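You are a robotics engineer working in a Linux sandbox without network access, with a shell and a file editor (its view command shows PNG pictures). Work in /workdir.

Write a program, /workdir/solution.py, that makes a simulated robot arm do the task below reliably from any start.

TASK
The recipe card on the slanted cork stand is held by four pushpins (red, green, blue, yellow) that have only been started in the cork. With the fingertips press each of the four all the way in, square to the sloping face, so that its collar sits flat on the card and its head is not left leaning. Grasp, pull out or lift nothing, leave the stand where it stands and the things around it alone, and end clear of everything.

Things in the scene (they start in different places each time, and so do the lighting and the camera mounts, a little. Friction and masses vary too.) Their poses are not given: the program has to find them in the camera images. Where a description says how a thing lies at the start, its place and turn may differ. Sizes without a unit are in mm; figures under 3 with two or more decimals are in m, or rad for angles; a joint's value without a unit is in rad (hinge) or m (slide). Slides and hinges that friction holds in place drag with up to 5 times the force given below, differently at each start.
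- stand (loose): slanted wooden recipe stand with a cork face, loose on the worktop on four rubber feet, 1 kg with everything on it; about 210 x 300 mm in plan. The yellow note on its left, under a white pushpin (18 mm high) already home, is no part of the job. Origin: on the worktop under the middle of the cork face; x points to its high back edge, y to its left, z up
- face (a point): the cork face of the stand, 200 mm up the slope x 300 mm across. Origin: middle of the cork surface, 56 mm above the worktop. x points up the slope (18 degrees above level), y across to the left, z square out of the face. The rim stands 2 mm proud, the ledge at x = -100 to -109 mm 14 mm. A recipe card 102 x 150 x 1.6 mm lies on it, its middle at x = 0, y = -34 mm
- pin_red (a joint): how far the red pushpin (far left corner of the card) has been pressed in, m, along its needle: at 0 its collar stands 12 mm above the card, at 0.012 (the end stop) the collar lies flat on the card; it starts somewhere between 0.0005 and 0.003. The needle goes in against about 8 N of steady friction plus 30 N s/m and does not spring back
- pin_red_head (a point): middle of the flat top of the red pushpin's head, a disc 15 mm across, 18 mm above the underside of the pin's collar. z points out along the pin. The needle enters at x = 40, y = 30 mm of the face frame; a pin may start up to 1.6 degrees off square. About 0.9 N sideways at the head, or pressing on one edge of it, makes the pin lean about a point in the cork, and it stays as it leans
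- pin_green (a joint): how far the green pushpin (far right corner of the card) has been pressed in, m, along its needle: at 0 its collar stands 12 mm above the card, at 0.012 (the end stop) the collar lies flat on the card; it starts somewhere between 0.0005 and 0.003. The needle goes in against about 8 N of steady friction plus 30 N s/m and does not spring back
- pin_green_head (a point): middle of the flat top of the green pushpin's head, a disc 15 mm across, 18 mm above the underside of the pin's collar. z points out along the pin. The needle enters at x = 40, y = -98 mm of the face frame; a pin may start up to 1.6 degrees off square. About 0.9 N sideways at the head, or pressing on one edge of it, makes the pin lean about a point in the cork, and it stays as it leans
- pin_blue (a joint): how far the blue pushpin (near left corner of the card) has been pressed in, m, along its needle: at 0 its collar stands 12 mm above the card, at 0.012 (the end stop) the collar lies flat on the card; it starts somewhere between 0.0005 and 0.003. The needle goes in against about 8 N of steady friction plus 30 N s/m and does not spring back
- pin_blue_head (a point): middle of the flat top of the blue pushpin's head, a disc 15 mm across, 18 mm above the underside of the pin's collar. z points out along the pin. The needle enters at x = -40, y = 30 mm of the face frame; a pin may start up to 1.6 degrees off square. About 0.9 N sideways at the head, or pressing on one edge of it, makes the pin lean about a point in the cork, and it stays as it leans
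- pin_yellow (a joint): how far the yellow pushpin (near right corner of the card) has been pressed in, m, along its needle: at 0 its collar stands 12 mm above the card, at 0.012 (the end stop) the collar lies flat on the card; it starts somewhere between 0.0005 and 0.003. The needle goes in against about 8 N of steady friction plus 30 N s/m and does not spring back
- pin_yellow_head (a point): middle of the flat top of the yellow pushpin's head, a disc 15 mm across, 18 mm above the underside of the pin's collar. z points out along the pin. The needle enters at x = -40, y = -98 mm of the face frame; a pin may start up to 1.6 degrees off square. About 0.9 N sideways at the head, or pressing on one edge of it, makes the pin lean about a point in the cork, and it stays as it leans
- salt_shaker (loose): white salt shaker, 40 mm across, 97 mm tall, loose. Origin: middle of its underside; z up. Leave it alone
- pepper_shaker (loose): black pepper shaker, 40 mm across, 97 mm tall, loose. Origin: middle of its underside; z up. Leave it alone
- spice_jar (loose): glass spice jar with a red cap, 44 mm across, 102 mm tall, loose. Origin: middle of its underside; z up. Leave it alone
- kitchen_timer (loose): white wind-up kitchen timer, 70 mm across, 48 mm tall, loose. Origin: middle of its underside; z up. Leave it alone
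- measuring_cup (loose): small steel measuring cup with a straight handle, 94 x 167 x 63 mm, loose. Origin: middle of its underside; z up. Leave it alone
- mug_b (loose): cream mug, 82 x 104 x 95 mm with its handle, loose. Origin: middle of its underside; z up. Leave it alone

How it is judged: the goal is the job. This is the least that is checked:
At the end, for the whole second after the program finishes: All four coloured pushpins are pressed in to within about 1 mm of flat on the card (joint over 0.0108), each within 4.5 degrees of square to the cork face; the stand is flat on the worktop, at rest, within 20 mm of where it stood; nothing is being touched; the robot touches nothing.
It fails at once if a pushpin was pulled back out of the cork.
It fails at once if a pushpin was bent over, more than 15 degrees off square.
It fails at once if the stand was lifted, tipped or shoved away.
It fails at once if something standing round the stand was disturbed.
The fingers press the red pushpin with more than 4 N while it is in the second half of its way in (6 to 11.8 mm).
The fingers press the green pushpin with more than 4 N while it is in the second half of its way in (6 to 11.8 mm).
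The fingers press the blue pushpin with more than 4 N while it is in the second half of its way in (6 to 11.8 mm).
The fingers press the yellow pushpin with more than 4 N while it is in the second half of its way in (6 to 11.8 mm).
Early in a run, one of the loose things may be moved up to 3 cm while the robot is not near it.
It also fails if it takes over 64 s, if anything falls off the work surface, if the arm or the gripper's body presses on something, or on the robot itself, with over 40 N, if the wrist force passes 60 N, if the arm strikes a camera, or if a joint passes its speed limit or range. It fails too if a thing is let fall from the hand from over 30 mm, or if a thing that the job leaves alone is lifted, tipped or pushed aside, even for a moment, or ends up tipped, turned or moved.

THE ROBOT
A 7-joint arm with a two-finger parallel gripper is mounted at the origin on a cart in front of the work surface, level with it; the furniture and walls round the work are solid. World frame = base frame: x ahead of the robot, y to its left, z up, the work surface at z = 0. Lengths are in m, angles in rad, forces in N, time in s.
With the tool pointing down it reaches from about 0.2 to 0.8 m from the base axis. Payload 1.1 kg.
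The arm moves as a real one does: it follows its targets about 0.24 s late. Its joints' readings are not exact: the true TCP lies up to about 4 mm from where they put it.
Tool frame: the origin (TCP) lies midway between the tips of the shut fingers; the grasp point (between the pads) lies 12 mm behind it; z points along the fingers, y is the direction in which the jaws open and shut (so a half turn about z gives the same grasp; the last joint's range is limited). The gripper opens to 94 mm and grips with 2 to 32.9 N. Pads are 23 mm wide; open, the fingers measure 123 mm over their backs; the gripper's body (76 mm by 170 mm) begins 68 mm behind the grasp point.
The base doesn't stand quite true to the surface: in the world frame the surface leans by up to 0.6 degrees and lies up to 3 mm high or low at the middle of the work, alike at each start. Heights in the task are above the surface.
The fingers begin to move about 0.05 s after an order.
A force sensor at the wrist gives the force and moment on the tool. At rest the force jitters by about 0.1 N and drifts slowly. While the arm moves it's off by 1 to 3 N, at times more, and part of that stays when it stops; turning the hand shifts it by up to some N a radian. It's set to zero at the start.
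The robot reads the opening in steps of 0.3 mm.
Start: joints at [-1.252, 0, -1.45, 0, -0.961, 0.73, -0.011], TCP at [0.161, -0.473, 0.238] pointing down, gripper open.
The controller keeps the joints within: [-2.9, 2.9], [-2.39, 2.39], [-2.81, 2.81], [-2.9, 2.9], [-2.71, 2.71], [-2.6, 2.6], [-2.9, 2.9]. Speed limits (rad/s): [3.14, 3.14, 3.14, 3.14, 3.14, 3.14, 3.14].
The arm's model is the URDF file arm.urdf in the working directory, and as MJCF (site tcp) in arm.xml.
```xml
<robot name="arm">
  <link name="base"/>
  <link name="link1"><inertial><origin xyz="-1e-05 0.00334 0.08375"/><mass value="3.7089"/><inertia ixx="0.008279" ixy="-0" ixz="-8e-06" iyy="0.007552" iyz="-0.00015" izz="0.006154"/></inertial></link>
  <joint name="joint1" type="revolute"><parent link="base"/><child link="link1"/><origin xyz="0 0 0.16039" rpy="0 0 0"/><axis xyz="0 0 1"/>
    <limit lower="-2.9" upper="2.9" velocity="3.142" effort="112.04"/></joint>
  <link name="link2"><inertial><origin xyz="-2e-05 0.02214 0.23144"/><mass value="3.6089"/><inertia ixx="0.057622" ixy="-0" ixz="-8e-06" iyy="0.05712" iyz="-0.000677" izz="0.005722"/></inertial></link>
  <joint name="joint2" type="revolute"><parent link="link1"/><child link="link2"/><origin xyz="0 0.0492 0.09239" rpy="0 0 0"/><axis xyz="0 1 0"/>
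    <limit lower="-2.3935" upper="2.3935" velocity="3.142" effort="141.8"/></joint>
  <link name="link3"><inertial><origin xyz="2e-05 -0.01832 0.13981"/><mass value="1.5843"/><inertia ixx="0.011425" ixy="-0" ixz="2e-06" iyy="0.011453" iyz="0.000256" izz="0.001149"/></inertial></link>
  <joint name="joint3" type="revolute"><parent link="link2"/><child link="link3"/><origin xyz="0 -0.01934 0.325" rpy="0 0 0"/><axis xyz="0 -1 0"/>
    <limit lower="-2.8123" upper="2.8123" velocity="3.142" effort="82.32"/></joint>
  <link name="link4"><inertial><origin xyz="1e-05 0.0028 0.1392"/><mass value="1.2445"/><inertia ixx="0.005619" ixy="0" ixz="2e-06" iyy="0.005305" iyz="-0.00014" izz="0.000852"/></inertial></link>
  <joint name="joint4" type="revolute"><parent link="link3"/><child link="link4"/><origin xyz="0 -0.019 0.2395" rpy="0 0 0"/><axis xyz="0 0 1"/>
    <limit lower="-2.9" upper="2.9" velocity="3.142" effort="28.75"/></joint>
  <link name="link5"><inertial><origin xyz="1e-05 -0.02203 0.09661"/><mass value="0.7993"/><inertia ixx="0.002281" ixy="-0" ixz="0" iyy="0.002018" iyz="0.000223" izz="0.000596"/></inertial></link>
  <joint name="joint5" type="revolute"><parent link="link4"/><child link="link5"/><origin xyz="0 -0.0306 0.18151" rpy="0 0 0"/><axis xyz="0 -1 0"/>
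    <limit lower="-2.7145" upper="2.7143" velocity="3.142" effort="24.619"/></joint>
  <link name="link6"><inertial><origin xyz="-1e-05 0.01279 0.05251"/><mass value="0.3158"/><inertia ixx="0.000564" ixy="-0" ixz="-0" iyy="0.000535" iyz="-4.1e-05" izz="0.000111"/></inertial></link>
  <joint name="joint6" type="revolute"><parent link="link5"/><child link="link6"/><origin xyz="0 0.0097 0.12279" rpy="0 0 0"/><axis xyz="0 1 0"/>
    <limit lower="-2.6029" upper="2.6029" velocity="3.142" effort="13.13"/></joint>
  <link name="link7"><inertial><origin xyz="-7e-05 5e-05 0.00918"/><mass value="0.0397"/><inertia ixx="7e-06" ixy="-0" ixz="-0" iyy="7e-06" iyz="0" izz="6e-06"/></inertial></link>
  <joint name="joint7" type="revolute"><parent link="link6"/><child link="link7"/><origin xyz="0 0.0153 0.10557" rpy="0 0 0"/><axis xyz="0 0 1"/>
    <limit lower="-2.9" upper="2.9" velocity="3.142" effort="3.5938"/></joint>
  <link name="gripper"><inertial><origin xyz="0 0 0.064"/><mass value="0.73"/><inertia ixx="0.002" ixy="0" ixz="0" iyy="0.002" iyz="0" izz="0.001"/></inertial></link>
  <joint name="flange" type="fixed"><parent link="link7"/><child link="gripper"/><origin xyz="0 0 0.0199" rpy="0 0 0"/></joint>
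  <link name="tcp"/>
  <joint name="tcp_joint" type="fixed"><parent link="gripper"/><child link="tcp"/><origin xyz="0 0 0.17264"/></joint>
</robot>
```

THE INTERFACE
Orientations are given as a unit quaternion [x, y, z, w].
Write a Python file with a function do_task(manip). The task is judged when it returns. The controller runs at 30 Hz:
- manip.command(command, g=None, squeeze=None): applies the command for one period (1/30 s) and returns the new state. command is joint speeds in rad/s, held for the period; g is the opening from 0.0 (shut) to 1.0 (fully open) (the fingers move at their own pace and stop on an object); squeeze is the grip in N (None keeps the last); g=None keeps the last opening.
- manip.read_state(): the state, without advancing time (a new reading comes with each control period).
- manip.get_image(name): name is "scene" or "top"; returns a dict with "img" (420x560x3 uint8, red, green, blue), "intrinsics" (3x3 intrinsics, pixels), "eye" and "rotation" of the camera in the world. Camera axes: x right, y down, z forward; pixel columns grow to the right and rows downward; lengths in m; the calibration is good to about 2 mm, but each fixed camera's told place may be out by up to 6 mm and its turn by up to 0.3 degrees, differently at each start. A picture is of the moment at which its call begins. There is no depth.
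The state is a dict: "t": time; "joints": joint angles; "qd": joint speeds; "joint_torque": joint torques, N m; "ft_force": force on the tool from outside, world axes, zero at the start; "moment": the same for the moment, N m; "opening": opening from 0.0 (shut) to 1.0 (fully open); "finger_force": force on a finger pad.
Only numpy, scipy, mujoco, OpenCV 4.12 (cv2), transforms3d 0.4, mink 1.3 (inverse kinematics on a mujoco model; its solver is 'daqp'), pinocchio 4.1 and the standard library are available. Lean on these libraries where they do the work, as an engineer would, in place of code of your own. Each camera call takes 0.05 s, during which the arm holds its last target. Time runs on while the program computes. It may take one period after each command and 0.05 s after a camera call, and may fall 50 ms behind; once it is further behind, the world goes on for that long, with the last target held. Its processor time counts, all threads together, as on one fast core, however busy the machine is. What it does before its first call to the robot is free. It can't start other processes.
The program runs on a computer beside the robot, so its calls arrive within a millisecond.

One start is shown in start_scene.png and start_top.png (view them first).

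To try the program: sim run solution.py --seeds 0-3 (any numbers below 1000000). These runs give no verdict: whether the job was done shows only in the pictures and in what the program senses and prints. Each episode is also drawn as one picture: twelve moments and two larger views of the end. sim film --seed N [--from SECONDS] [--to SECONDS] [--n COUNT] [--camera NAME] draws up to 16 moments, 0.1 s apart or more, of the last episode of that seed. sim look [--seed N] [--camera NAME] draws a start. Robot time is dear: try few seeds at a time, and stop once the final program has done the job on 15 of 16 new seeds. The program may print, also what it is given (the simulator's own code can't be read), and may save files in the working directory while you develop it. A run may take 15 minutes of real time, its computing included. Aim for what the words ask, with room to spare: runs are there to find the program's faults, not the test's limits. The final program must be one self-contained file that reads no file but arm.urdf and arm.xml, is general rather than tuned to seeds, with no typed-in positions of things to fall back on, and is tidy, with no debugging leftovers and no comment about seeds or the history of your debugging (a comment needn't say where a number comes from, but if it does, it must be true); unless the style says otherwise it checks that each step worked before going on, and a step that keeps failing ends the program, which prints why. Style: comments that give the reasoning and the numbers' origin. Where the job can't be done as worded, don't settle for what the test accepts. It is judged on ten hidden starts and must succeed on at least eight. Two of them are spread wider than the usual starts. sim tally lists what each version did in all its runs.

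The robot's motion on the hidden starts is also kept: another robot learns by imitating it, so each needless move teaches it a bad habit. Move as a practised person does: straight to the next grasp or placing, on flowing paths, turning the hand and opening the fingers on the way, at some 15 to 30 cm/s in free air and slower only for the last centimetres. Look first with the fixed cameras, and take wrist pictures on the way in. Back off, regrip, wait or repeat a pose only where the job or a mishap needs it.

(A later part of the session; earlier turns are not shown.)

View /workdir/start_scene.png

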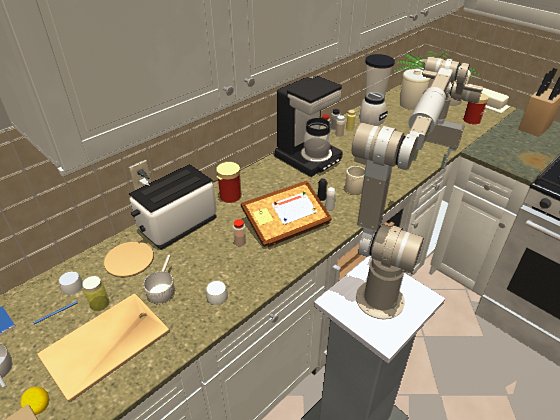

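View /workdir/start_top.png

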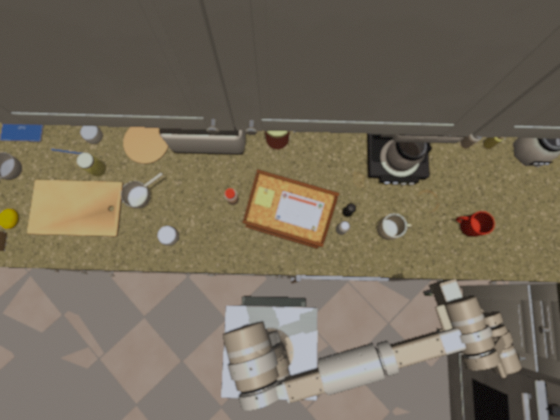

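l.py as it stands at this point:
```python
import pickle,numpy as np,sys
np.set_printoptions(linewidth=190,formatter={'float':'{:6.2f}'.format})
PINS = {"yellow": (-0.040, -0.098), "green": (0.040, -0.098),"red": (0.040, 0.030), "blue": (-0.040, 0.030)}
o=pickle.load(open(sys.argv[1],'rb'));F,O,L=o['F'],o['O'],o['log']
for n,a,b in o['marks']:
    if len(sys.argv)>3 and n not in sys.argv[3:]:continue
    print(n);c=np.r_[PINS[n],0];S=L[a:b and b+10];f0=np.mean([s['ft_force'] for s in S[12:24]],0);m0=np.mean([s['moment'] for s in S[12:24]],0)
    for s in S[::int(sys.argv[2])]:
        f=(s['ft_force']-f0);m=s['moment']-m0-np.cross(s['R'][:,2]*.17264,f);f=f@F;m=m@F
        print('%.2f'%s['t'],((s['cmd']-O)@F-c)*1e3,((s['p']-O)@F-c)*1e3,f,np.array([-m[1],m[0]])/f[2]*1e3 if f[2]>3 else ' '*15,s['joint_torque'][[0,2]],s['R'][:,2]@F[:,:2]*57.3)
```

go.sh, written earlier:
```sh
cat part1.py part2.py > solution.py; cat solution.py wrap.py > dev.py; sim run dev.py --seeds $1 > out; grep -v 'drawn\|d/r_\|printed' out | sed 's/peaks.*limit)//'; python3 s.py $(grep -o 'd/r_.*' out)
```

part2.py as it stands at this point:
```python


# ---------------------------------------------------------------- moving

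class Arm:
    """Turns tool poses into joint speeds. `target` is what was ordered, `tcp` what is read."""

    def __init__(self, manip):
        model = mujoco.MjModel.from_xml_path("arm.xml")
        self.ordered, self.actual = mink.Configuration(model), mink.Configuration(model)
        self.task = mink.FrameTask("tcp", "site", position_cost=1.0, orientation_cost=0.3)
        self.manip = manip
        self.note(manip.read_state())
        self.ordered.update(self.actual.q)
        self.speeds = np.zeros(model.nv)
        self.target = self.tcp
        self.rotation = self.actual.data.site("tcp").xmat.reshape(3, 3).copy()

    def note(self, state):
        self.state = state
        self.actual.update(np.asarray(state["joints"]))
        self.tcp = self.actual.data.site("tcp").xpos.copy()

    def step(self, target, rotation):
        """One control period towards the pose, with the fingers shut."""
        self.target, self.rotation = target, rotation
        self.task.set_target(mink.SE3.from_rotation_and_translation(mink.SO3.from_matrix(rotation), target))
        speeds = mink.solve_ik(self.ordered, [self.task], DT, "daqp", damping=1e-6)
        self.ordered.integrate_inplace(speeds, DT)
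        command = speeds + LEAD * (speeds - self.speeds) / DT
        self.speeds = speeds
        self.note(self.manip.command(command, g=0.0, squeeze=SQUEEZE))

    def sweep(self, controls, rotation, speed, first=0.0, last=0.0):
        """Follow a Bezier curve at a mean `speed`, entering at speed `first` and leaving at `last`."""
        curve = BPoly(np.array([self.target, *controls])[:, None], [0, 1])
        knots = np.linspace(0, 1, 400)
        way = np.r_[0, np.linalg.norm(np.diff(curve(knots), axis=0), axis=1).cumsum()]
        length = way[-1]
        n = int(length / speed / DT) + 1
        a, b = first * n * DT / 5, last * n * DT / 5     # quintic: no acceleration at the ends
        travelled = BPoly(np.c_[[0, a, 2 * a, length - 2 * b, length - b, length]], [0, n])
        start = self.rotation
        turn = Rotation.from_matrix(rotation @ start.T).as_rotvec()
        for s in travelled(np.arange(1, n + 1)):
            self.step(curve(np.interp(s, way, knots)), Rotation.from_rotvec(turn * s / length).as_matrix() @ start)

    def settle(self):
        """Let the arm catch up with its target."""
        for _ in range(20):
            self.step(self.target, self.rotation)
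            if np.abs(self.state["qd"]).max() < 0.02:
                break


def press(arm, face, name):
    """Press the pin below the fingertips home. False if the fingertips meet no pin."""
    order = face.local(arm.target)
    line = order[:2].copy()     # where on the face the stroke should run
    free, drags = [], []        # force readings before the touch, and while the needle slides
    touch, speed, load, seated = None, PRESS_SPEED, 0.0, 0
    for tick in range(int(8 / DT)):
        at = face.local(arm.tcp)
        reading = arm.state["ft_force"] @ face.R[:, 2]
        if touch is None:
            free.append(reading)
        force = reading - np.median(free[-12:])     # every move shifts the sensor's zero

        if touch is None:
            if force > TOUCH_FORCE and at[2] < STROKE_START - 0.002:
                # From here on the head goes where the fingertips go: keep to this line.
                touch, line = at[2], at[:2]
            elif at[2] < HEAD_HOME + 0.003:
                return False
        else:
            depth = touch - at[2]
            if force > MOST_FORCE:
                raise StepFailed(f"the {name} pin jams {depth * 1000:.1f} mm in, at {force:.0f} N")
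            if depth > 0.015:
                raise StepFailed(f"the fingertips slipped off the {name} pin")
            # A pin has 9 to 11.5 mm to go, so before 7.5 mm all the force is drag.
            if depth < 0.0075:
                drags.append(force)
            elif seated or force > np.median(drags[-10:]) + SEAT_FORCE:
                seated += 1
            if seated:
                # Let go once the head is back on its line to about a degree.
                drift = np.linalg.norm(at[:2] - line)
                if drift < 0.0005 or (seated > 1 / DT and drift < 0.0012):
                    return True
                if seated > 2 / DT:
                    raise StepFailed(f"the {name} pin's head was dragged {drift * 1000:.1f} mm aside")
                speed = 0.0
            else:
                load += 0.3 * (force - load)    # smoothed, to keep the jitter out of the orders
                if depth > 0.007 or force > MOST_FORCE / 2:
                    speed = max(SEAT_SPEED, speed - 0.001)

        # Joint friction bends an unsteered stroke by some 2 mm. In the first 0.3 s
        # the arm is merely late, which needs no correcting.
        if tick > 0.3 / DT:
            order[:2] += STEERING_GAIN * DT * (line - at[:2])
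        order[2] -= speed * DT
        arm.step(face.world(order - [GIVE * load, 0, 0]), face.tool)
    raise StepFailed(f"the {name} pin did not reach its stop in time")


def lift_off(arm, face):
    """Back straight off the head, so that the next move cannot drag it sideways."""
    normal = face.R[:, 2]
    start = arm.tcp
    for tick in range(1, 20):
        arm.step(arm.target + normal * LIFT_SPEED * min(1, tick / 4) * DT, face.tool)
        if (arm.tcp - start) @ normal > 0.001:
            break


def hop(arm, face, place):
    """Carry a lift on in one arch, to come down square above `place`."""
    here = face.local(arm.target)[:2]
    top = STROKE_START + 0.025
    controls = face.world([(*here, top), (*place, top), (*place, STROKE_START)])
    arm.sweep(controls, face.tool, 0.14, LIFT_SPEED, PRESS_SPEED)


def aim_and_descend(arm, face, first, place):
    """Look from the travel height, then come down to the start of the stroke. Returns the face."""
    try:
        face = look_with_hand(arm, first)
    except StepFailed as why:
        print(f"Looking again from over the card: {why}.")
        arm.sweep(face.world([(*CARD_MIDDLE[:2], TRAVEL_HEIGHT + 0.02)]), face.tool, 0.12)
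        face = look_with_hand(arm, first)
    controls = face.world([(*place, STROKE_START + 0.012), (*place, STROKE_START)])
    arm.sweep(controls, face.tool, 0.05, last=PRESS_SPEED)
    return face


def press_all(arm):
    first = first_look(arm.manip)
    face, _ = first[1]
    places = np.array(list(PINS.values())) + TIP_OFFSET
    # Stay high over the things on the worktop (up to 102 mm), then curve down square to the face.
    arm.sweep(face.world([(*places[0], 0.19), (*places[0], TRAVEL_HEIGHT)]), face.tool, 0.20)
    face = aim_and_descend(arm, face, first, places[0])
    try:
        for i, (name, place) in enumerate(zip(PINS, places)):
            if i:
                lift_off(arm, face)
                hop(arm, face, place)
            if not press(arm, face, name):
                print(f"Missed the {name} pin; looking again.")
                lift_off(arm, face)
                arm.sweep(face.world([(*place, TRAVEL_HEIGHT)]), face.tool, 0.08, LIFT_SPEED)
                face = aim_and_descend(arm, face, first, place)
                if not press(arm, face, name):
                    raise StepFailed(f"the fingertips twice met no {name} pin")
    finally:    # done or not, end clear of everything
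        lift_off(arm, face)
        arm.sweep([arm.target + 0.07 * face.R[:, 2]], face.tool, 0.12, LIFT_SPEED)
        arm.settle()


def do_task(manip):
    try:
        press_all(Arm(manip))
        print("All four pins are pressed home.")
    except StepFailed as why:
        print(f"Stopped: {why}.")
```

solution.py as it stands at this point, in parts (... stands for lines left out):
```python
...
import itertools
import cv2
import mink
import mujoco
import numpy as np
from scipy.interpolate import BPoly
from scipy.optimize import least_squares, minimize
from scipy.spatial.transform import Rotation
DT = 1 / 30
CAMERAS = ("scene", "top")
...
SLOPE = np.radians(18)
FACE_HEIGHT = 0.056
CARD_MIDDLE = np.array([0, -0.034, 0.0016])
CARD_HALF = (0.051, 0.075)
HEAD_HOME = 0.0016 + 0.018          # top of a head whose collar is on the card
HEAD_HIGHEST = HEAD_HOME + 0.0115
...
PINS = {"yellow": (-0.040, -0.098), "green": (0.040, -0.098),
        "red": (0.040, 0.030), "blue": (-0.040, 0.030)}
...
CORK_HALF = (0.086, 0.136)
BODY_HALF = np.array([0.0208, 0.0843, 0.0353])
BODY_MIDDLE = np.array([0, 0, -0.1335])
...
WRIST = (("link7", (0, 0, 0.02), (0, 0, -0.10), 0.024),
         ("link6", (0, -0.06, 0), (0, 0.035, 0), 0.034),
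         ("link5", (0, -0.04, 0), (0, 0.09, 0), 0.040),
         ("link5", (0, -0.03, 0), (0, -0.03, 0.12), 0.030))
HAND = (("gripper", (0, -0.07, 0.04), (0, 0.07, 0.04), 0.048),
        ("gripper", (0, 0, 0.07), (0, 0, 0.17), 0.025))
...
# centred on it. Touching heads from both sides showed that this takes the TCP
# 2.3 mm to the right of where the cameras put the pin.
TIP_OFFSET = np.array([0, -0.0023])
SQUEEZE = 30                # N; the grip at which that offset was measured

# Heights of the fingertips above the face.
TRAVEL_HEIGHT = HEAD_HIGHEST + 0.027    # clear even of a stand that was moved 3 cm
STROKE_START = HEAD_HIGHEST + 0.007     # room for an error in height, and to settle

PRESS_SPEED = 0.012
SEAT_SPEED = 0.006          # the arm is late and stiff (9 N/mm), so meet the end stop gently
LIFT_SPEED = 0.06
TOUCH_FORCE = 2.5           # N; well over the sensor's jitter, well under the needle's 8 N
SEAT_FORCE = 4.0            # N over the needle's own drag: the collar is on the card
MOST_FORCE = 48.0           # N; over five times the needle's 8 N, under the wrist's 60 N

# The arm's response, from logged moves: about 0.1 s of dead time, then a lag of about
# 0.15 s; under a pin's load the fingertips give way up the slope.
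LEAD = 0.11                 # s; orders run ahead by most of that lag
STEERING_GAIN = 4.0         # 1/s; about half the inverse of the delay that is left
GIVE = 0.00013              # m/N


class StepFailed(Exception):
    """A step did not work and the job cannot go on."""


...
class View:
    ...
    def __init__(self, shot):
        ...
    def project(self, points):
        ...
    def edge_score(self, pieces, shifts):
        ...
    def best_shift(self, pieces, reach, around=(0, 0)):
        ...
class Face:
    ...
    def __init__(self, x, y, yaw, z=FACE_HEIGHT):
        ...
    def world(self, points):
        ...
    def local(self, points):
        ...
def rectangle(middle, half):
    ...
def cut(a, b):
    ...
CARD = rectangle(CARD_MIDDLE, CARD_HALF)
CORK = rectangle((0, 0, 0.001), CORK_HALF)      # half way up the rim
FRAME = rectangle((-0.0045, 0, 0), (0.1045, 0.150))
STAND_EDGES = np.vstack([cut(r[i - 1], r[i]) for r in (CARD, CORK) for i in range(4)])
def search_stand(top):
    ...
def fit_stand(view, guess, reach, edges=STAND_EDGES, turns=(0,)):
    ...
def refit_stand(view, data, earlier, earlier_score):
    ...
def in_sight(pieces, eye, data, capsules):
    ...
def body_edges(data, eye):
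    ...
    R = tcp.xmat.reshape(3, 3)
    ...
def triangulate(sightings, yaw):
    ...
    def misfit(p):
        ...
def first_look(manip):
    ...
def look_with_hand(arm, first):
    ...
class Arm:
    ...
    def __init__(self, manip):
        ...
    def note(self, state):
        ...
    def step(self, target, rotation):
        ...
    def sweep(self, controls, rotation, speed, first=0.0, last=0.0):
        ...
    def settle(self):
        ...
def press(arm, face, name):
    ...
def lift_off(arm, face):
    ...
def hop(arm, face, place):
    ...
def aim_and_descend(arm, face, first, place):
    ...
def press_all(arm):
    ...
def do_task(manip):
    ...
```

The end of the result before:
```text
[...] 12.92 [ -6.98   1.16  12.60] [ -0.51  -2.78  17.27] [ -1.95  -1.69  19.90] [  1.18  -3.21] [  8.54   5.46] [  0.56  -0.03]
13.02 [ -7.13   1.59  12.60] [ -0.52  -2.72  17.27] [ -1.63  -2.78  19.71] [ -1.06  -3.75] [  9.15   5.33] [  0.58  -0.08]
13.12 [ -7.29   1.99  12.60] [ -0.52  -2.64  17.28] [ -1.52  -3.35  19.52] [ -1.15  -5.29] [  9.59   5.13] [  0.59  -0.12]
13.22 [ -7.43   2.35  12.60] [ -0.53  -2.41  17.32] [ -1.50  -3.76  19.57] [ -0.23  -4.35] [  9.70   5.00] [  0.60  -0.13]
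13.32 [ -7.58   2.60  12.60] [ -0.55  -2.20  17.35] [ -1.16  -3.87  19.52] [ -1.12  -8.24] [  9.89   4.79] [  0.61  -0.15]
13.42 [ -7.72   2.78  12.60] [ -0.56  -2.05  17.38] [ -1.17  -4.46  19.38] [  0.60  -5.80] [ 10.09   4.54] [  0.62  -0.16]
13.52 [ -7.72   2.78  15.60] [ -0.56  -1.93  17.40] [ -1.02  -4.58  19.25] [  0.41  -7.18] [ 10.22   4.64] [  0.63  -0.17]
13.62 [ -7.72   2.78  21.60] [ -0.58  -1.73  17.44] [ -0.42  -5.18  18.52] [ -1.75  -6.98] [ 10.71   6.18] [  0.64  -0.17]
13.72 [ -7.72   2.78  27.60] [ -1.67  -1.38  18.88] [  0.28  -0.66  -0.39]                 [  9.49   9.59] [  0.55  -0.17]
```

```bash
cd /workdir; python3 - <<'E'
s=open('part2.py').read()
s=s.replace('''def press(arm, face, name):''','''def stroke(face, name):
    """A pin's stroke, in the face frame: its line, its start, and the way the arm gives under load.

    A joint that reverses sticks for 2 to 4 mm and then jumps, which must not happen on
    the pin. So the stroke starts just off its line, on the side from which the base and
    elbow joints run in already turning the way they will turn while pressing.
    """
    line = PINS[name] + TIP_OFFSET
    x, y, _ = face.world((*line, HEAD_HIGHEST))
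    swing = np.array([-y, x, 0]) / np.hypot(x, y) @ face.R      # how the base joint moves the hand
    outward = np.array([swing[1], -swing[0], 0])
    start = (*line, STROKE_START) + 0.005 * outward + 0.003 * np.sign(swing[2]) * swing
    return line, start, outward


def press(arm, face, name):''')
s=s.replace('''    order = face.local(arm.target)
    line = order[:2].copy()     # where on the face the stroke should run
''','''    line, order, outward = stroke(face, name)
    run_in = np.outer(np.hanning(11)[1:-1] / 5, line - order[:2])   # steps onto the line, over 0.3 s
''')
s=s.replace('''        # Joint friction bends an unsteered stroke by some 2 mm. In the first 0.3 s
        # the arm is merely late, which needs no correcting.
        if tick > 0.3 / DT:
''','''        # Joint friction bends an unsteered stroke by some 2 mm. Just after the run-in
        # the arm is merely late, which needs no correcting.
        if tick < len(run_in):
            order[:2] += run_in[tick]
        elif tick > len(run_in) + 0.2 / DT:
''').replace("order - [GIVE * load, 0, 0]","order - GIVE * load * outward")
s=s.replace('''def hop(arm, face, place):
    """Carry a lift on in one arch, to come down square above `place`."""
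''','''def hop(arm, face, name):
    """Carry a lift on in one arch to the start of this pin's stroke."""
    _, start, _ = stroke(face, name)
''').replace("(*place, top), (*place, STROKE_START)]","(*start[:2], top), start]")
s=s.replace("def aim_and_descend(arm, face, first, place)","def aim_and_descend(arm, face, first, name)").replace('''    controls = face.world([(*place, STROKE_START + 0.012), (*place, STROKE_START)])
    arm.sweep(controls, face.tool''','''    _, start, _ = stroke(face, name)
    arm.sweep(face.world([start + (0, 0, 0.01), start]), face.tool''')
a=s.index('def press_all');b=s.index('    finally:')
s=s[:a]+'''def press_all(arm):
    first = first_look(arm.manip)
    face, _ = first[1]
    names = list(PINS)
    # Stay high over the things on the worktop (up to 102 mm), then curve down square to the face.
    pin = PINS[names[0]]
    arm.sweep(face.world([(*pin, 0.19), (*pin, TRAVEL_HEIGHT)]), face.tool, 0.20)
    face = aim_and_descend(arm, face, first, names[0])
    try:
        for name in names:
            if name != names[0]:
                lift_off(arm, face)
                hop(arm, face, name)
            if not press(arm, face, name):
                print(f"Missed the {name} pin; looking again.")
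                lift_off(arm, face)
                arm.sweep(face.world([(*PINS[name], TRAVEL_HEIGHT)]), face.tool, 0.06, LIFT_SPEED)
                face = aim_and_descend(arm, face, first, name)
                if not press(arm, face, name):
                    raise StepFailed(f"the fingertips twice met no {name} pin")
'''+s[b:]
open('part2.py','w').write(s)
E
sed -i 's/HEAD_HIGHEST + 0.007 /HEAD_HIGHEST + 0.009 /' part1.py; sh go.sh 1-4;python3 l.py d/r_440939.pkl 3 green red
```

```text
seed 1: ran (19.6 s, 0.13 s of it while the program computed)
  : {'wrist_N': 20.2, 'joint_speed': 0.32}
    All four pins are pressed home.
seed 2: ran (18.81 s, 0.11 s of it while the program computed)
  : {'wrist_N': 21.4, 'joint_speed': 0.31}
    All four pins are pressed home.
seed 3: ran (20.08 s, 0.12 s of it while the program computed)
  : {'wrist_N': 33.18, 'joint_speed': 0.31}
    All four pins are pressed home.
seed 4: ran (18.09 s, 0.12 s of it while the program computed)
  : {'wrist_N': 21.46, 'joint_speed': 0.31}
    All four pins are pressed home.
4 run
d/r_420150.pkl [491.72 155.25 53.74] yaw 19 5.9/2.4 8.7/5.9 8.8/0.6 5.9/0.8 hand [-1.10 -0.10  6.93] [-2.40  1.47  5.10]
  yellow free 0.9s press 1.7s touch [ 0.50  1.52 32.13] bottom 20.39 travel 11.7 drift [ 0.29 -0.18] max 1.94 f [-0.64 -1.60 12.39] peak 19
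   green free 1.1s press 1.3s touch [-1.09 -0.02 28.90] bottom 19.59 travel 9.3 drift [ 0.02 -0.18] max 1.72 f [-0.70  0.13 12.28] peak 19
     red free 0.9s press 1.5s touch [ 0.27 -1.64 32.25] bottom 20.77 travel 11.5 drift [ 0.20  0.35] max 0.87 f [ 0.11  0.58 12.64] peak 19
    blue free 0.9s press 1.9s touch [-0.13  0.83 32.01] bottom 21.45 travel 10.6 drift [ 0.22 -0.32] max 1.42 f [-0.69  1.15 12.49] peak 20
   twist 0.12
d/r_440939.pkl [495.96 -16.60 54.58] yaw -12 5.8/2.8 8.1/17.2 8.0/0.3 5.9/1.1 hand [-1.20  2.10  6.86] [-0.75 -1.61  5.88]
  yellow free 1.2s press 1.2s touch [-0.45  0.72 28.46] bottom 18.76 travel 9.7 drift [ 0.09 -0.26] max 0.35 f [-0.79  0.09 11.92] peak 21
   green free 1.1s press 1.6s touch [-0.97  0.35 29.24] bottom 17.71 travel 11.5 drift [ 0.16 -0.20] max 1.72 f [-0.37 -0.82 12.05] peak 18
     red free 1.1s press 1.6s touch [ 0.01 -1.03 29.88] bottom 18.24 travel 11.6 drift [-0.04  0.09] max 1.10 f [-0.70 -0.15 12.27] peak 20
    blue free 1.0s press 1.6s touch [-0.14 -1.65 30.82] bottom 19.33 travel 11.5 drift [ 0.21 -0.01] max 1.40 f [-0.10  3.22 12.69] peak 20
   twist -0.05
d/r_431352.pkl [482.66 108.95 54.04] yaw 13 5.5/2.6 8.2/6.4 7.8/0.4 5.5/0.8 hand [-1.00 -1.70  6.84] [ 1.06 -0.26  5.51]
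  yellow free 1.1s press 1.3s touch [-0.37 -0.09 29.48] bottom 19.54 travel 9.9 drift [ 0.17 -0.03] max 1.01 f [-0.31  1.03 12.10] peak 19
   green free 1.1s press 2.4s touch [-1.33  0.17 28.18] bottom 18.71 travel 9.5 drift [-0.05 -0.05] max 2.16 f [-0.98 -1.56 17.35] peak 34
     red free 1.0s press 2.0s touch [-0.67 -1.40 30.16] bottom 19.54 travel 10.6 drift [ 0.15  0.29] max 1.55 f [-0.41  0.14 12.50] peak 23
    blue free 1.0s press 1.3s touch [-0.54 -1.19 30.51] bottom 20.40 travel 10.1 drift [ 0.01  0.08] max 1.67 f [ 0.64  1.39 12.53] peak 20
   twist -0.03
d/r_424773.pkl [480.15 -10.85 52.41] yaw -9 5.5/5.4 7.6/6.4 7.8/0.2 5.5/0.4 hand [-0.30 -0.60  7.17] [-1.17  1.96  5.83]
  yellow free 1.0s press 1.3s touch [ 0.52  0.48 31.50] bottom 21.17 travel 10.3 drift [ 0.15  0.06] max 0.62 f [-0.29  1.92 12.26] peak 20
   green free 0.9s press 1.6s touch [-0.80 -0.04 31.79] bottom 20.07 travel 11.7 drift [ 0.17  0.04] max 1.15 f [-0.20  1.29 11.65] peak 18
     red free 0.9s press 1.6s touch [ 0.12 -1.32 32.28] bottom 20.66 travel 11.6 drift [ 0.10  0.36] max 1.54 f [ 0.24  2.54 12.48] peak 19
    blue free 0.9s press 1.3s touch [-0.07 -0.84 31.76] bottom 21.71 travel 10.1 drift [-0.03 -0.12] max 1.59 f [-0.02  0.96 12.28] peak 21
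   twist 0.05
green
6.67 [  4.85  -5.34  39.72] [  2.27  -5.58  44.72] [ -0.30  -0.29  -1.19]                 [  0.50  21.28] [  0.03   0.00]
6.78 [  2.96  -4.16  38.52] [  2.92  -5.68  41.58] [  0.36   0.54  -0.82]                 [  2.92  21.67] [ -0.08   0.00]
6.88 [  0.44  -2.57  37.32] [  3.82  -6.00  41.16] [  0.68  -0.00   0.54]                 [ 10.91  13.67] [  0.05  -0.04]
6.97 [  0.00  -2.30  36.12] [  5.28  -5.45  40.92] [  0.01  -0.28  -0.19]                 [  8.86   8.40] [  0.34  -0.11]
7.08 [  0.00  -2.30  34.92] [  3.77  -4.03  39.19] [ -0.06   0.14  -0.50]                 [  8.51  10.05] [  0.29  -0.06]
7.17 [ -0.00  -2.30  33.72] [  2.97  -3.24  37.90] [  0.12   0.20  -0.26]                 [  8.53  10.03] [  0.31  -0.04]
7.28 [ -1.17  -1.99  32.52] [  2.75  -2.76  36.74] [  0.28  -0.57   0.69]                 [  8.76   9.13] [  0.35  -0.02]
7.38 [ -2.10  -1.88  31.32] [  1.15  -2.25  34.78] [ -0.33   0.40   0.25]                 [  8.58   9.66] [  0.26  -0.01]
7.47 [ -2.32  -1.95  30.12] [ -0.46  -1.91  32.95] [  0.05  -0.19  -0.20]                 [  8.50  10.06] [  0.17   0.01]
7.58 [ -2.02  -2.12  28.92] [ -1.10  -1.86  31.44] [  0.18  -0.04  -0.02]                 [  8.25  10.07] [  0.14   0.01]
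7.67 [ -1.58  -2.29  27.72] [ -1.04  -1.89  30.04] [  0.25  -0.22  -0.23]                 [  7.49  10.36] [  0.12   0.01]
7.78 [ -1.30  -2.40  26.52] [ -0.88  -2.16  29.02] [ -1.38   0.17  11.71] [  3.58  -6.22] [  6.71  11.25] [  0.10  -0.03]
7.88 [ -2.36  -2.27  25.32] [ -0.64  -2.29  28.23] [ -1.47  -0.22  11.80] [  1.24   1.73] [  6.84   9.39] [  0.12  -0.04]
7.97 [ -2.92  -2.12  24.12] [  0.02  -2.33  27.96] [ -1.63  -0.19  12.00] [ -1.25   0.44] [  7.42   6.50] [  0.23  -0.05]
8.07 [ -3.56  -1.97  22.92] [  0.66  -2.36  27.60] [ -1.49   0.15  12.73] [ -4.35  -4.98] [  7.97   5.28] [  0.34  -0.05]
8.18 [ -4.29  -1.80  21.72] [  0.53  -2.38  26.50] [ -0.82  -0.16  12.21] [ -3.89   0.33] [  8.62   5.59] [  0.42  -0.06]
8.28 [ -4.87  -1.63  20.52] [  0.43  -2.40  25.43] [ -0.64  -0.03  12.12] [  2.58   0.82] [  9.22   5.34] [  0.50  -0.06]
8.38 [ -5.41  -1.45  19.32] [  0.33  -2.41  24.37] [ -0.21   0.24  11.92] [  2.58  -1.83] [  9.95   5.11] [  0.57  -0.07]
8.47 [ -5.90  -1.27  18.12] [  0.14  -2.42  23.28] [  1.10   0.03  11.96] [-13.50   2.91] [ 10.70   4.95] [  0.62  -0.07]
8.57 [ -6.27  -1.09  16.92] [ -0.26  -2.34  22.11] [  0.38  -0.79  11.38] [ -1.78   3.56] [  8.90   4.98] [  0.63  -0.10]
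8.68 [ -6.49  -0.95  15.92] [ -0.54  -2.27  20.94] [  0.66  -0.89  12.03] [ -4.02  -4.78] [  9.18   4.96] [  0.65  -0.13]
8.78 [ -6.62  -0.83  15.22] [ -0.72  -2.22  19.88] [  0.55  -1.72  11.67] [ -0.99   2.11] [  9.41   4.95] [  0.66  -0.14]
8.88 [ -6.73  -0.73  14.62] [ -0.84  -2.18  19.08] [  0.82  -1.74  11.60] [ -3.24  -0.64] [  9.51   4.90] [  0.67  -0.15]
8.97 [ -6.77  -0.65  14.02] [ -0.88  -2.15  18.46] [  0.92  -1.79  11.61] [ -4.23  -2.34] [  9.58   4.88] [  0.67  -0.15]
9.07 [ -6.81  -0.57  13.42] [ -0.91  -2.13  17.88] [  0.40  -1.95  13.26] [  0.82  -2.45] [  9.63   4.81] [  0.68  -0.16]
9.18 [ -7.03  -0.52  13.52] [ -0.85  -2.14  17.72] [ -0.22  -1.89  17.82] [ -2.07  -2.91] [  9.71   4.00] [  0.67  -0.17]
9.28 [ -7.03  -0.52  18.02] [ -0.84  -2.14  17.71] [ -0.25  -1.99  18.17] [ -3.19  -2.06] [  9.72   4.23] [  0.67  -0.17]
9.38 [ -7.03  -0.52  24.02] [ -0.85  -2.13  17.97] [  0.10  -1.80   8.75] [ -7.94  -3.86] [  9.45   6.24] [  0.69  -0.17]
9.47 [ -7.01  -0.39  30.04] [ -4.77  -1.88  19.87] [  0.48   0.09  -0.97]                 [  9.42  10.74] [  0.19  -0.15]
red
10.54 [  4.16   1.60  39.91] [  1.94   0.66  43.96] [ -0.30   0.40  -0.77]                 [  7.11  22.29] [ -0.16  -0.00]
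10.64 [  2.55   0.09  38.71] [  2.92   1.33  41.35] [  0.19   0.15  -1.04]                 [  6.36  21.31] [ -0.09  -0.01]
10.74 [  0.37  -1.95  37.51] [  4.25   1.80  41.00] [  0.23   0.27  -0.48]                 [ -1.17  12.45] [  0.14   0.06]
10.84 [  0.00  -2.30  36.31] [  4.79   2.08  40.41] [  0.09  -0.60  -0.18]                 [ -7.57   8.52] [  0.33   0.13]
10.94 [  0.00  -2.30  35.11] [  2.42   1.63  38.29] [ -0.22   0.03  -0.26]                 [-10.45  10.24] [  0.18   0.10]
11.04 [ -0.00  -2.30  33.91] [  1.75   0.38  36.90] [  0.08  -0.16  -0.14]                 [ -9.01  10.03] [  0.18   0.06]
11.14 [ -0.71  -3.21  32.71] [  1.92  -0.83  36.04] [ -0.19   0.22  -0.27]                 [ -9.39   9.29] [  0.25   0.05]
11.24 [ -1.44  -3.60  31.51] [  1.37  -2.38  34.74] [ -0.02  -0.36   0.15]                 [ -8.76   9.56] [  0.25   0.00]
11.34 [ -1.85  -3.39  30.31] [  0.43  -3.49  33.35] [ -0.32  -0.18  -0.23]                 [ -8.45   9.99] [  0.22  -0.03]
11.44 [ -1.96  -2.87  29.11] [  0.16  -3.64  32.54] [ -0.03  -0.16  -0.05]                 [ -7.98  10.06] [  0.27  -0.01]
11.54 [ -2.06  -2.36  27.91] [  0.27  -3.46  31.50] [  0.22  -0.41  -0.07]                 [ -5.96   9.63] [  0.30   0.00]
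11.64 [ -2.12  -1.91  26.71] [  0.01  -3.33  29.88] [ -0.58  -0.19   5.66] [  9.63   1.74] [ -3.64   9.26] [  0.24  -0.00]
11.74 [ -2.91  -2.11  25.51] [  0.20  -3.16  29.23] [ -1.17  -0.01  12.18] [ -1.79   0.61] [ -2.88   8.32] [  0.25   0.00]
11.84 [ -3.56  -2.31  24.31] [  0.75  -2.96  28.93] [ -1.01  -0.81  11.81] [ -9.05   4.50] [ -3.25   4.74] [  0.34   0.04]
11.94 [ -4.07  -2.52  23.11] [  0.80  -2.82  28.17] [ -0.37  -0.90  12.39] [ -9.66   2.29] [ -3.86   5.66] [  0.43   0.07]
12.04 [ -4.45  -2.76  21.91] [  0.69  -2.69  27.11] [ -0.13  -1.01  12.04] [ -5.12  -0.29] [ -4.67   5.44] [  0.50   0.10]
12.14 [ -4.69  -3.03  20.71] [  0.61  -2.56  26.05] [  0.05  -1.04  11.59] [ -1.43  -4.77] [ -5.71   5.28] [  0.55   0.12]
12.24 [ -4.90  -3.35  19.51] [  0.50  -2.44  24.96] [  0.67  -1.58  11.52] [ -7.49  -0.57] [ -6.97   5.13] [  0.58   0.14]
12.34 [ -5.07  -3.72  18.31] [  0.22  -2.36  23.79] [  0.59  -1.68  12.07] [ -5.38  -2.61] [ -8.47   5.10] [  0.58   0.15]
12.44 [ -5.14  -4.12  17.11] [ -0.06  -2.28  22.62] [  0.77  -1.95  12.04] [ -6.78  -3.00] [-10.22   5.13] [  0.58   0.15]
12.54 [ -5.09  -4.53  16.11] [ -0.11  -2.48  21.43] [ -0.24   0.45  11.80] [ -2.69   3.40] [ -9.66   5.24] [  0.59   0.16]
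12.64 [ -5.02  -4.82  15.41] [ -0.13  -2.77  20.33] [ -0.57   0.93  12.40] [ -0.71   7.65] [-10.09   5.33] [  0.60   0.16]
12.74 [ -4.99  -5.02  14.81] [ -0.14  -3.04  19.49] [ -0.43   1.81  12.13] [ -5.40   5.80] [-10.37   5.34] [  0.59   0.15]
12.84 [ -4.93  -5.11  14.21] [ -0.15  -3.19  18.84] [ -0.83   2.55  12.10] [ -2.11   2.21] [-10.66   5.37] [  0.59   0.15]
12.94 [ -4.88  -5.15  13.61] [ -0.12  -3.26  18.32] [ -1.54   2.35  15.93] [ -1.83   9.44] [-10.96   5.32] [  0.58   0.15]
13.04 [ -5.01  -5.19  14.91] [ -0.08  -3.25  18.19] [ -2.24   2.44  19.52] [ -2.14   7.10] [-11.20   4.81] [  0.58   0.15]
13.14 [ -5.01  -5.19  20.41] [ -0.08  -3.25  18.19] [ -2.22   2.41  19.40] [ -2.54   7.12] [-10.02   5.89] [  0.58   0.15]
13.24 [ -5.01  -5.19  26.41] [ -0.23  -3.47  18.87] [  0.72   1.56   0.28]                 [ -8.00   8.08] [  0.59   0.14]
```

```bash
cd /workdir; python3 - <<'E'
s=open('part2.py').read()
a=s.index('def stroke');b=s.index('def press(')
s=s[:a]+'''def stroke(face, name):
    """A pin's stroke, in the face frame: its start, the slant to arrive on, and the way from the base.

    A joint that reverses sticks for 2 to 4 mm and then jumps, which must not happen on
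    the pin. Coming down on this slant has the base and elbow joints already turning the
    way they will turn while pressing.
    """
    start = np.array([*(PINS[name] + TIP_OFFSET), STROKE_START])
    x, y, _ = face.world(start)
    swing = np.array([-y, x, 0]) / np.hypot(x, y) @ face.R      # how the base joint moves the hand
    outward = np.array([swing[1], -swing[0], 0])
    slant = (0, 0, 1) + 0.35 * outward + 0.22 * np.sign(swing[2]) * swing
    return start, slant, outward


'''+s[b:]
s=s.replace('''    line, order, outward = stroke(face, name)
    run_in = np.outer(np.hanning(11)[1:-1] / 5, line - order[:2])   # steps onto the line, over 0.3 s
''','''    order, _, outward = stroke(face, name)
    line = order[:2].copy()     # where on the face the stroke should run
''')
s=s.replace('''Just after the run-in
''','''In the first 0.3 s
''').replace('''        if tick < len(run_in):
            order[:2] += run_in[tick]
        elif tick > len(run_in) + 0.2 / DT:
''','''        if tick > 0.3 / DT:
''')
s=s.replace("    _, start, _ = stroke","    start, slant, _ = stroke").replace('''    top = STROKE_START + 0.025
    controls = face.world([(*here, top), (*start[:2], top), start])
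    arm.sweep(controls, face.tool, 0.14,''','''    controls = [(*here, TRAVEL_HEIGHT)] + [start + rise * slant for rise in (0.036, 0.036, 0.016, 0)]
    arm.sweep(face.world(controls), face.tool, 0.15,''').replace("start + (0, 0, 0.01)","start + 0.018 * slant")
s=s.replace('''    pin = PINS[names[0]]
    arm.sweep(face.world([(*pin, 0.19), (*pin, TRAVEL_HEIGHT)]), face.tool, 0.20)''','''    start, slant, _ = stroke(face, names[0])
    above = start + (TRAVEL_HEIGHT - STROKE_START) * slant
    arm.sweep(face.world([above + (0, 0, 0.13), above]), face.tool, 0.20)''')
open('part2.py','w').write(s)
E
sed -i 's/HEAD_HIGHEST + 0.009 /HEAD_HIGHEST + 0.007 /' part1.py; sh go.sh 2-5;python3 l.py d/r_440939.pkl 3 green
```

```text
seed 2: ran (18.46 s, 0.12 s of it while the program computed)
  : {'wrist_N': 19.87, 'joint_speed': 0.3}
    All four pins are pressed home.
seed 3: ran (18.36 s, 0.12 s of it while the program computed)
  : {'wrist_N': 20.53, 'joint_speed': 0.3}
    All four pins are pressed home.
seed 4: ran (17.62 s, 0.12 s of it while the program computed)
  : {'wrist_N': 19.32, 'joint_speed': 0.3}
    All four pins are pressed home.
seed 5: ran (19.22 s, 0.12 s of it while the program computed)
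  : {'wrist_N': 19.94, 'joint_speed': 0.31}
    All four pins are pressed home.
4 run
d/r_440939.pkl [495.47 -16.55 54.86] yaw -12 5.8/2.8 8.1/17.2 7.9/0.6 5.8/1.1 hand [-1.30  2.10  7.02] [-0.63 -1.68  5.71]
  yellow free 1.0s press 1.3s touch [-0.05  0.90 27.99] bottom 18.35 travel 9.6 drift [ 0.19 -0.27] max 1.03 f [-0.55 -0.45 11.90] peak 20
   green free 0.9s press 1.6s touch [-0.12 -0.02 28.89] bottom 17.32 travel 11.6 drift [ 0.15 -0.06] max 1.40 f [-0.16  0.01 12.12] peak 19
     red free 0.9s press 1.6s touch [ 0.04 -0.83 29.54] bottom 17.81 travel 11.7 drift [-0.02  0.05] max 1.41 f [-0.34 -0.09 12.20] peak 19
    blue free 0.8s press 1.6s touch [ 0.01 -0.63 30.32] bottom 18.86 travel 11.5 drift [ 0.18  0.06] max 1.18 f [-0.37  1.43 12.59] peak 20
   twist -0.01
d/r_431352.pkl [481.90 109.61 54.77] yaw 13 5.5/2.6 8.2/6.4 7.9/0.5 5.4/0.7 hand [-1.00 -1.70  6.77] [ 1.36 -0.56  5.36]
  yellow free 0.9s press 1.4s touch [-0.08 -0.06 28.71] bottom 18.67 travel 10.0 drift [ 0.28 -0.27] max 1.31 f [-0.30 -0.70 12.06] peak 19
   green free 1.0s press 1.3s touch [-0.05 -0.04 27.57] bottom 17.87 travel 9.7 drift [ 0.25 -0.35] max 1.65 f [-0.30 -2.39 12.17] peak 18
     red free 0.9s press 1.5s touch [ 0.02 -1.61 29.18] bottom 18.70 travel 10.5 drift [ 0.17  0.26] max 1.54 f [ 0.23 -1.52 12.17] peak 19
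    blue free 0.9s press 1.3s touch [-0.12 -0.22 29.54] bottom 19.54 travel 10.0 drift [ 0.02  0.08] max 1.28 f [-0.13 -2.72 12.38] peak 21
   twist -0.04
d/r_424773.pkl [479.49 -10.48 52.95] yaw -9 5.5/5.4 7.6/6.4 7.4/0.4 5.4/0.4 hand [-0.40 -0.60  7.12] [-0.85  1.89  5.71]
  yellow free 0.8s press 1.3s touch [-0.02 -0.04 30.76] bottom 20.40 travel 10.4 drift [ 0.14  0.02] max 1.02 f [ 0.19  1.63 12.11] peak 20
   green free 0.7s press 1.6s touch [-0.25 -0.12 31.20] bottom 19.33 travel 11.9 drift [ 0.01 -0.08] max 1.29 f [ 0.14  1.03 11.55] peak 19
     red free 0.7s press 1.6s touch [ 0.26 -1.11 31.35] bottom 19.91 travel 11.4 drift [ 0.21  0.03] max 1.69 f [ 0.37  3.61 12.42] peak 19
    blue free 0.7s press 1.4s touch [ 0.02 -0.69 31.11] bottom 20.90 travel 10.2 drift [ 0.18  0.01] max 1.63 f [ 0.38  2.94 12.16] peak 19
   twist 0.08
d/r_429429.pkl [508.86 43.21 54.25] yaw -5 5.8/1.8 8.6/8.1 8.4/0.5 5.8/0.8 hand [-1.60 -1.50  7.74] [ 0.32  0.18  5.59]
  yellow free 0.8s press 2.0s touch [-0.06  0.64 30.67] bottom 18.55 travel 12.1 drift [ 0.03 -0.34] max 1.30 f [-0.32  0.41 10.85] peak 19
   green free 0.9s press 1.7s touch [-0.16  0.61 29.61] bottom 17.60 travel 12.0 drift [ 0.09 -0.30] max 1.68 f [ 0.48 -0.78 12.64] peak 19
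     red free 1.0s press 1.7s touch [ 0.22 -1.14 27.93] bottom 18.06 travel 9.9 drift [ 0.15  0.35] max 1.71 f [-0.01 -0.98 12.01] peak 19
    blue free 0.9s press 1.4s touch [ 0.09 -0.65 29.22] bottom 19.07 travel 10.1 drift [ 0.33  0.15] max 1.58 f [-0.01 -0.78 11.96] peak 18
   twist -0.06
green
6.69 [  0.00  -2.30  37.70] [  3.73  -3.29  45.34] [  0.10   0.16  -1.44]                 [  8.60   9.88] [  0.32   0.11]
6.79 [  0.00  -2.30  36.50] [  2.44  -2.61  41.70] [  0.63   0.58  -0.66]                 [  8.44  10.41] [  0.26   0.08]
6.89 [ -0.00  -2.30  35.30] [  2.10  -2.61  39.49] [  0.69   0.10   0.35]                 [  8.57   9.92] [  0.26   0.03]
6.99 [ -0.00  -2.30  34.10] [  1.73  -2.45  37.56] [  0.32  -0.29  -0.13]                 [  8.59   9.83] [  0.21   0.02]
7.09 [ -0.64  -2.25  32.90] [  1.34  -2.37  35.80] [  0.10  -0.07  -0.15]                 [  8.64   9.52] [  0.17   0.01]
7.19 [ -1.09  -2.23  31.70] [  0.63  -2.30  34.23] [  0.25   0.11  -0.06]                 [  8.57   9.73] [  0.13   0.00]
7.29 [ -1.25  -2.24  30.50] [  0.01  -2.26  32.85] [ -0.13  -0.30   0.39]                 [  8.57   9.90] [  0.11   0.00]
7.39 [ -1.21  -2.26  29.30] [ -0.26  -2.26  31.58] [ -0.39   0.20  -0.15]                 [  8.58   9.86] [  0.11  -0.00]
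7.49 [ -1.10  -2.27  28.10] [ -0.27  -2.28  30.33] [  0.07   0.24  -0.15]                 [  8.62   9.78] [  0.11  -0.00]
7.59 [ -1.00  -2.28  26.90] [ -0.18  -2.31  29.11] [ -0.03  -0.06   2.07]                 [  8.61   9.68] [  0.10  -0.01]
7.69 [ -1.43  -2.27  25.70] [  0.10  -2.34  28.64] [ -1.39  -0.14  11.82] [ -1.01  -0.39] [  8.69   9.28] [  0.11  -0.01]
7.79 [ -2.30  -2.24  24.50] [  0.76  -2.37  28.26] [ -1.81   0.37  11.81] [  0.48  -4.61] [  8.69   6.06] [  0.22  -0.01]
7.89 [ -3.03  -2.21  23.30] [  1.23  -2.40  27.87] [ -1.46  -0.31  12.13] [ -2.53   4.71] [  8.74   5.68] [  0.34  -0.02]
7.99 [ -3.67  -2.18  22.10] [  1.12  -2.42  26.82] [ -0.93   0.31  12.36] [ -0.05  -2.53] [  8.84   5.58] [  0.43  -0.02]
8.09 [ -4.20  -2.14  20.90] [  1.02  -2.43  25.77] [ -0.03   0.49  12.82] [ -5.50  -3.90] [  8.92   5.32] [  0.51  -0.03]
8.19 [ -4.67  -2.09  19.70] [  0.93  -2.45  24.70] [  0.60   0.27  12.13] [ -9.08   0.02] [  9.12   5.07] [  0.57  -0.03]
8.29 [ -5.04  -2.04  18.50] [  0.69  -2.46  23.58] [ -0.07   0.54  12.14] [  2.78  -1.39] [  9.26   5.00] [  0.60  -0.03]
8.39 [ -5.31  -1.98  17.30] [  0.36  -2.47  22.39] [  0.63   0.69  11.70] [ -6.13  -1.41] [  9.54   5.02] [  0.61  -0.03]
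8.49 [ -5.44  -1.92  16.13] [  0.16  -2.48  21.21] [  1.08   0.36  11.69] [-11.26   5.91] [  9.83   5.00] [  0.63  -0.04]
8.59 [ -5.52  -1.86  15.23] [  0.05  -2.49  20.05] [  0.66   0.73  11.26] [ -4.26   3.83] [ 10.06   4.97] [  0.63  -0.04]
8.69 [ -5.56  -1.79  14.60] [ -0.03  -2.50  19.06] [  0.75   0.75  11.68] [ -4.48   6.12] [ 10.37   4.96] [  0.64  -0.04]
8.79 [ -5.58  -1.72  14.00] [ -0.05  -2.38  18.33] [  0.85  -1.09  11.95] [ -6.48   0.48] [  8.97   4.99] [  0.64  -0.05]
8.89 [ -5.63  -1.70  13.40] [ -0.06  -2.37  17.71] [  0.72  -0.80  11.88] [ -4.21  -0.99] [  9.00   4.93] [  0.64  -0.07]
8.99 [ -5.81  -1.67  12.80] [ -0.03  -2.38  17.36] [ -0.01  -0.85  16.88] [ -3.82  -0.39] [  9.10   4.52] [  0.64  -0.08]
9.09 [ -5.81  -1.67  15.80] [ -0.01  -2.39  17.30] [ -0.23  -0.99  18.29] [ -5.29   0.84] [  9.06   4.16] [  0.64  -0.08]
9.19 [ -5.81  -1.67  21.80] [ -0.01  -2.39  17.32] [ -0.05  -0.72  17.25] [ -6.58  -1.04] [  8.82   5.79] [  0.64  -0.08]
9.29 [ -5.81  -1.67  27.80] [ -1.83  -2.26  18.63] [  0.92  -0.14  -0.70]                 [  8.58   9.82] [  0.43  -0.07]
```

```bash
cd /workdir; sed -i 's/^GIVE = 0.00013/GIVE = 0.00025/' part1.py; cat part1.py part2.py > solution.py; cat > x5.py <<'E'

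_p=press
def press(arm,face,name):
    pin=np.r_[PINS[name]+TIP_OFFSET,0]
    if DO:_p(arm,face,name);lift_off(arm,face)
    arm.sweep(face.world([pin+[0,0,.05]]),face.tool,.06,LIFT_SPEED*DO)
    z=.0155 if DO else .0255
    for d,r in(([1,0,0],.0235),([0,1,0],.0275)):
        d=np.array(d);s=pin+d*r
        arm.sweep(face.world([s+d*.005+[0,0,.042]]),face.tool,.06);arm.settle()
        arm.sweep(face.world([s+d*.005+[0,0,z],s+[0,0,z]]),face.tool,.04)
        f=[];p=[]
        for i in range(100):
            arm.step(arm.target-face.R@d*.005*DT,face.tool);f.append(arm.state['ft_force']@face.R@d);p.append((face.local(arm.tcp)-pin)*1e3)
            if i>14 and np.mean(f[-4:])-np.median(f)>.6:break
        print(name,d,i,p[-3].round(1),np.round(f[-9:]-np.median(f),1))
        arm.sweep(face.world([s+d*.003+[0,0,z],s+[0,0,.045]]),face.tool,.06)
    return True
E
for D in 0 1; do (cat solution.py x5.py; echo DO=$D) > dev.py; sim run dev.py --seeds 3-4 | grep -v 'drawn\|printed'; done
```

```text
seed 3: ran (33.58 s, 0.12 s of it while the program computed)
  peaks (forces smoothed over 0.04 s; joint_speed as a share of its limit): {'wrist_N': 1.99, 'joint_speed': 0.3}
    yellow [1 0 0] 43 [18.5 -0.4 26.2] [ 0.1  0.1 -0.  -0.  -0.3  0.3  0.5  0.9  1. ]
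    yellow [0 1 0] 41 [ 0.1 21.6 25.6] [-0.2 -0.1 -0.3 -0.2  0.2  0.7  0.7  0.7  0.8]
    green [1 0 0] 45 [18.4  1.3 26.2] [ 0.4  0.2 -0.1 -0.1  0.1  0.5  0.5  0.8  1.1]
    green [0 1 0] 44 [ 0.8 20.8 25.9] [0.5 0.8 0.7 0.3 0.3 0.5 0.6 0.7 1.1]
    red [1 0 0] 38 [19.7 -0.3 26.3] [0.1 0.2 0.5 0.6 0.2 0.5 0.7 0.9 1.2]
    red [0 1 0] 43 [ 0.6 21.2 25.6] [0.2 0.1 0.2 0.1 0.1 0.2 0.7 1.  1.2]
    blue [1 0 0] 35 [20.3 -0.1 26.2] [ 0.2 -0.3 -0.5 -0.2  0.1  0.3  0.6  0.7  0.8]
    blue [0 1 0] 41 [ 0.8 21.6 25.5] [ 0.2  0.  -0.   0.2  0.2  0.4  0.6  1.   1.2]
    All four pins are pressed home.
seed 4: ran (31.29 s, 0.12 s of it while the program computed)
  peaks (forces smoothed over 0.04 s; joint_speed as a share of its limit): {'wrist_N': 2.01, 'joint_speed': 0.3}
    yellow [1 0 0] 41 [18.9  0.4 26.2] [-0.2  0.  -0.   0.1  0.3  0.3  0.5  0.7  1.2]
    yellow [0 1 0] 27 [ 0.6 23.8 25.9] [-0.3 -0.3 -0.1 -0.1 -0.1  0.3  0.6  0.7  1. ]
    green [1 0 0] 42 [18.9  0.6 26.3] [-0.2 -0.   0.1 -0.2  0.2  0.6  0.7  0.7  0.8]
    green [0 1 0] 28 [ 0.5 23.5 25.9] [-0.  -0.1 -0.2 -0.2  0.2  0.1  0.7  0.7  0.9]
    red [1 0 0] 39 [19.5  0.1 26.2] [ 0.3  0.6 -0.1 -0.1 -0.2  0.3  0.9  0.9  1.1]
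    red [0 1 0] 30 [ 0.5 23.4 25.3] [ 0.4  0.3 -0.  -0.1 -0.   0.2  0.6  1.   0.8]
    blue [1 0 0] 35 [19.8  0.1 26.1] [ 0.  -0.1 -0.2  0.2  0.1  0.6  0.4  0.9  0.7]
    blue [0 1 0] 31 [ 0.3 23.4 24.9] [-0.2 -0.1  0.1 -0.1 -0.2  0.   0.4  1.   1.3]
    All four pins are pressed home.
2 run
seed 3: ran (47.12 s, 0.12 s of it while the program computed)
  peaks (forces smoothed over 0.04 s; joint_speed as a share of its limit): {'wrist_N': 20.9, 'joint_speed': 0.3}
    yellow [1 0 0] 43 [18.6 -0.3 16.2] [-0.1 -0.1 -0.3 -0.   0.2  0.3  0.6  0.9  1.1]
    yellow [0 1 0] 41 [ 0.3 21.4 15.7] [ 0.   0.1 -0.1  0.1  0.2  0.2  0.7  1.   1.3]
    green [1 0 0] 43 [18.6 -0.2 16.3] [-0.   0.  -0.1 -0.   0.1  0.2  0.6  0.7  1. ]
    green [0 1 0] 43 [ 0.8 21.  15.9] [ 0.  -0.2  0.   0.  -0.1  0.4  0.8  1.1  1.5]
    red [1 0 0] 37 [19.9  0.2 16.3] [-0.2 -0.  -0.1 -0.4  0.   0.4  0.5  0.9  1.2]
    red [0 1 0] 42 [ 0.7 21.4 15.4] [-0.2 -0.2 -0.2 -0.1  0.   0.1  0.6  0.9  1.1]
    blue [1 0 0] 34 [20.3 -0.1 16.2] [-0.5 -0.2 -0.2  0.1 -0.1  0.5  0.6  1.   1. ]
    blue [0 1 0] 42 [ 0.7 21.4 15.2] [ 0.1  0.2 -0.   0.1  0.2  0.1  0.7  1.   1.2]
    All four pins are pressed home.
seed 4: ran (44.33 s, 0.12 s of it while the program computed)
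  peaks (forces smoothed over 0.04 s; joint_speed as a share of its limit): {'wrist_N': 20.81, 'joint_speed': 0.3}
    yellow [1 0 0] 41 [18.9  1.  16.1] [-0.3 -0.5 -0.4 -0.2  0.1  0.6  0.8  0.8  1.1]
    yellow [0 1 0] 25 [ 0.9 24.1 16.1] [-0.  -0.  -0.  -0.2  0.3  0.2  0.8  1.1  1.3]
    green [1 0 0] 42 [19.   0.3 16.3] [-0.5 -0.5 -0.2 -0.1  0.1  0.5  0.6  0.7  0.8]
    green [0 1 0] 28 [ 0.8 23.5 16.2] [ 0.3  0.  -0.  -0.   0.   0.1  0.6  0.8  1.1]
    red [1 0 0] 38 [19.6 -0.8 16.2] [ 0.1 -0.  -0.1  0.2  0.1  0.5  0.5  0.9  0.9]
    red [0 1 0] 31 [ 0.2 23.4 14.7] [-0.  -0.1  0.  -0.3 -0.1  0.3  0.9  1.   1.2]
    blue [1 0 0] 35 [20.  -0.1 16.1] [-0.   0.3 -0.   0.4  0.1  0.2  0.6  1.   1.6]
    blue [0 1 0] 28 [ 0.2 23.7 14.8] [-0.1 -0.1 -0.1  0.   0.   0.1  0.5  0.8  1.2]
    All four pins are pressed home.
2 run
```

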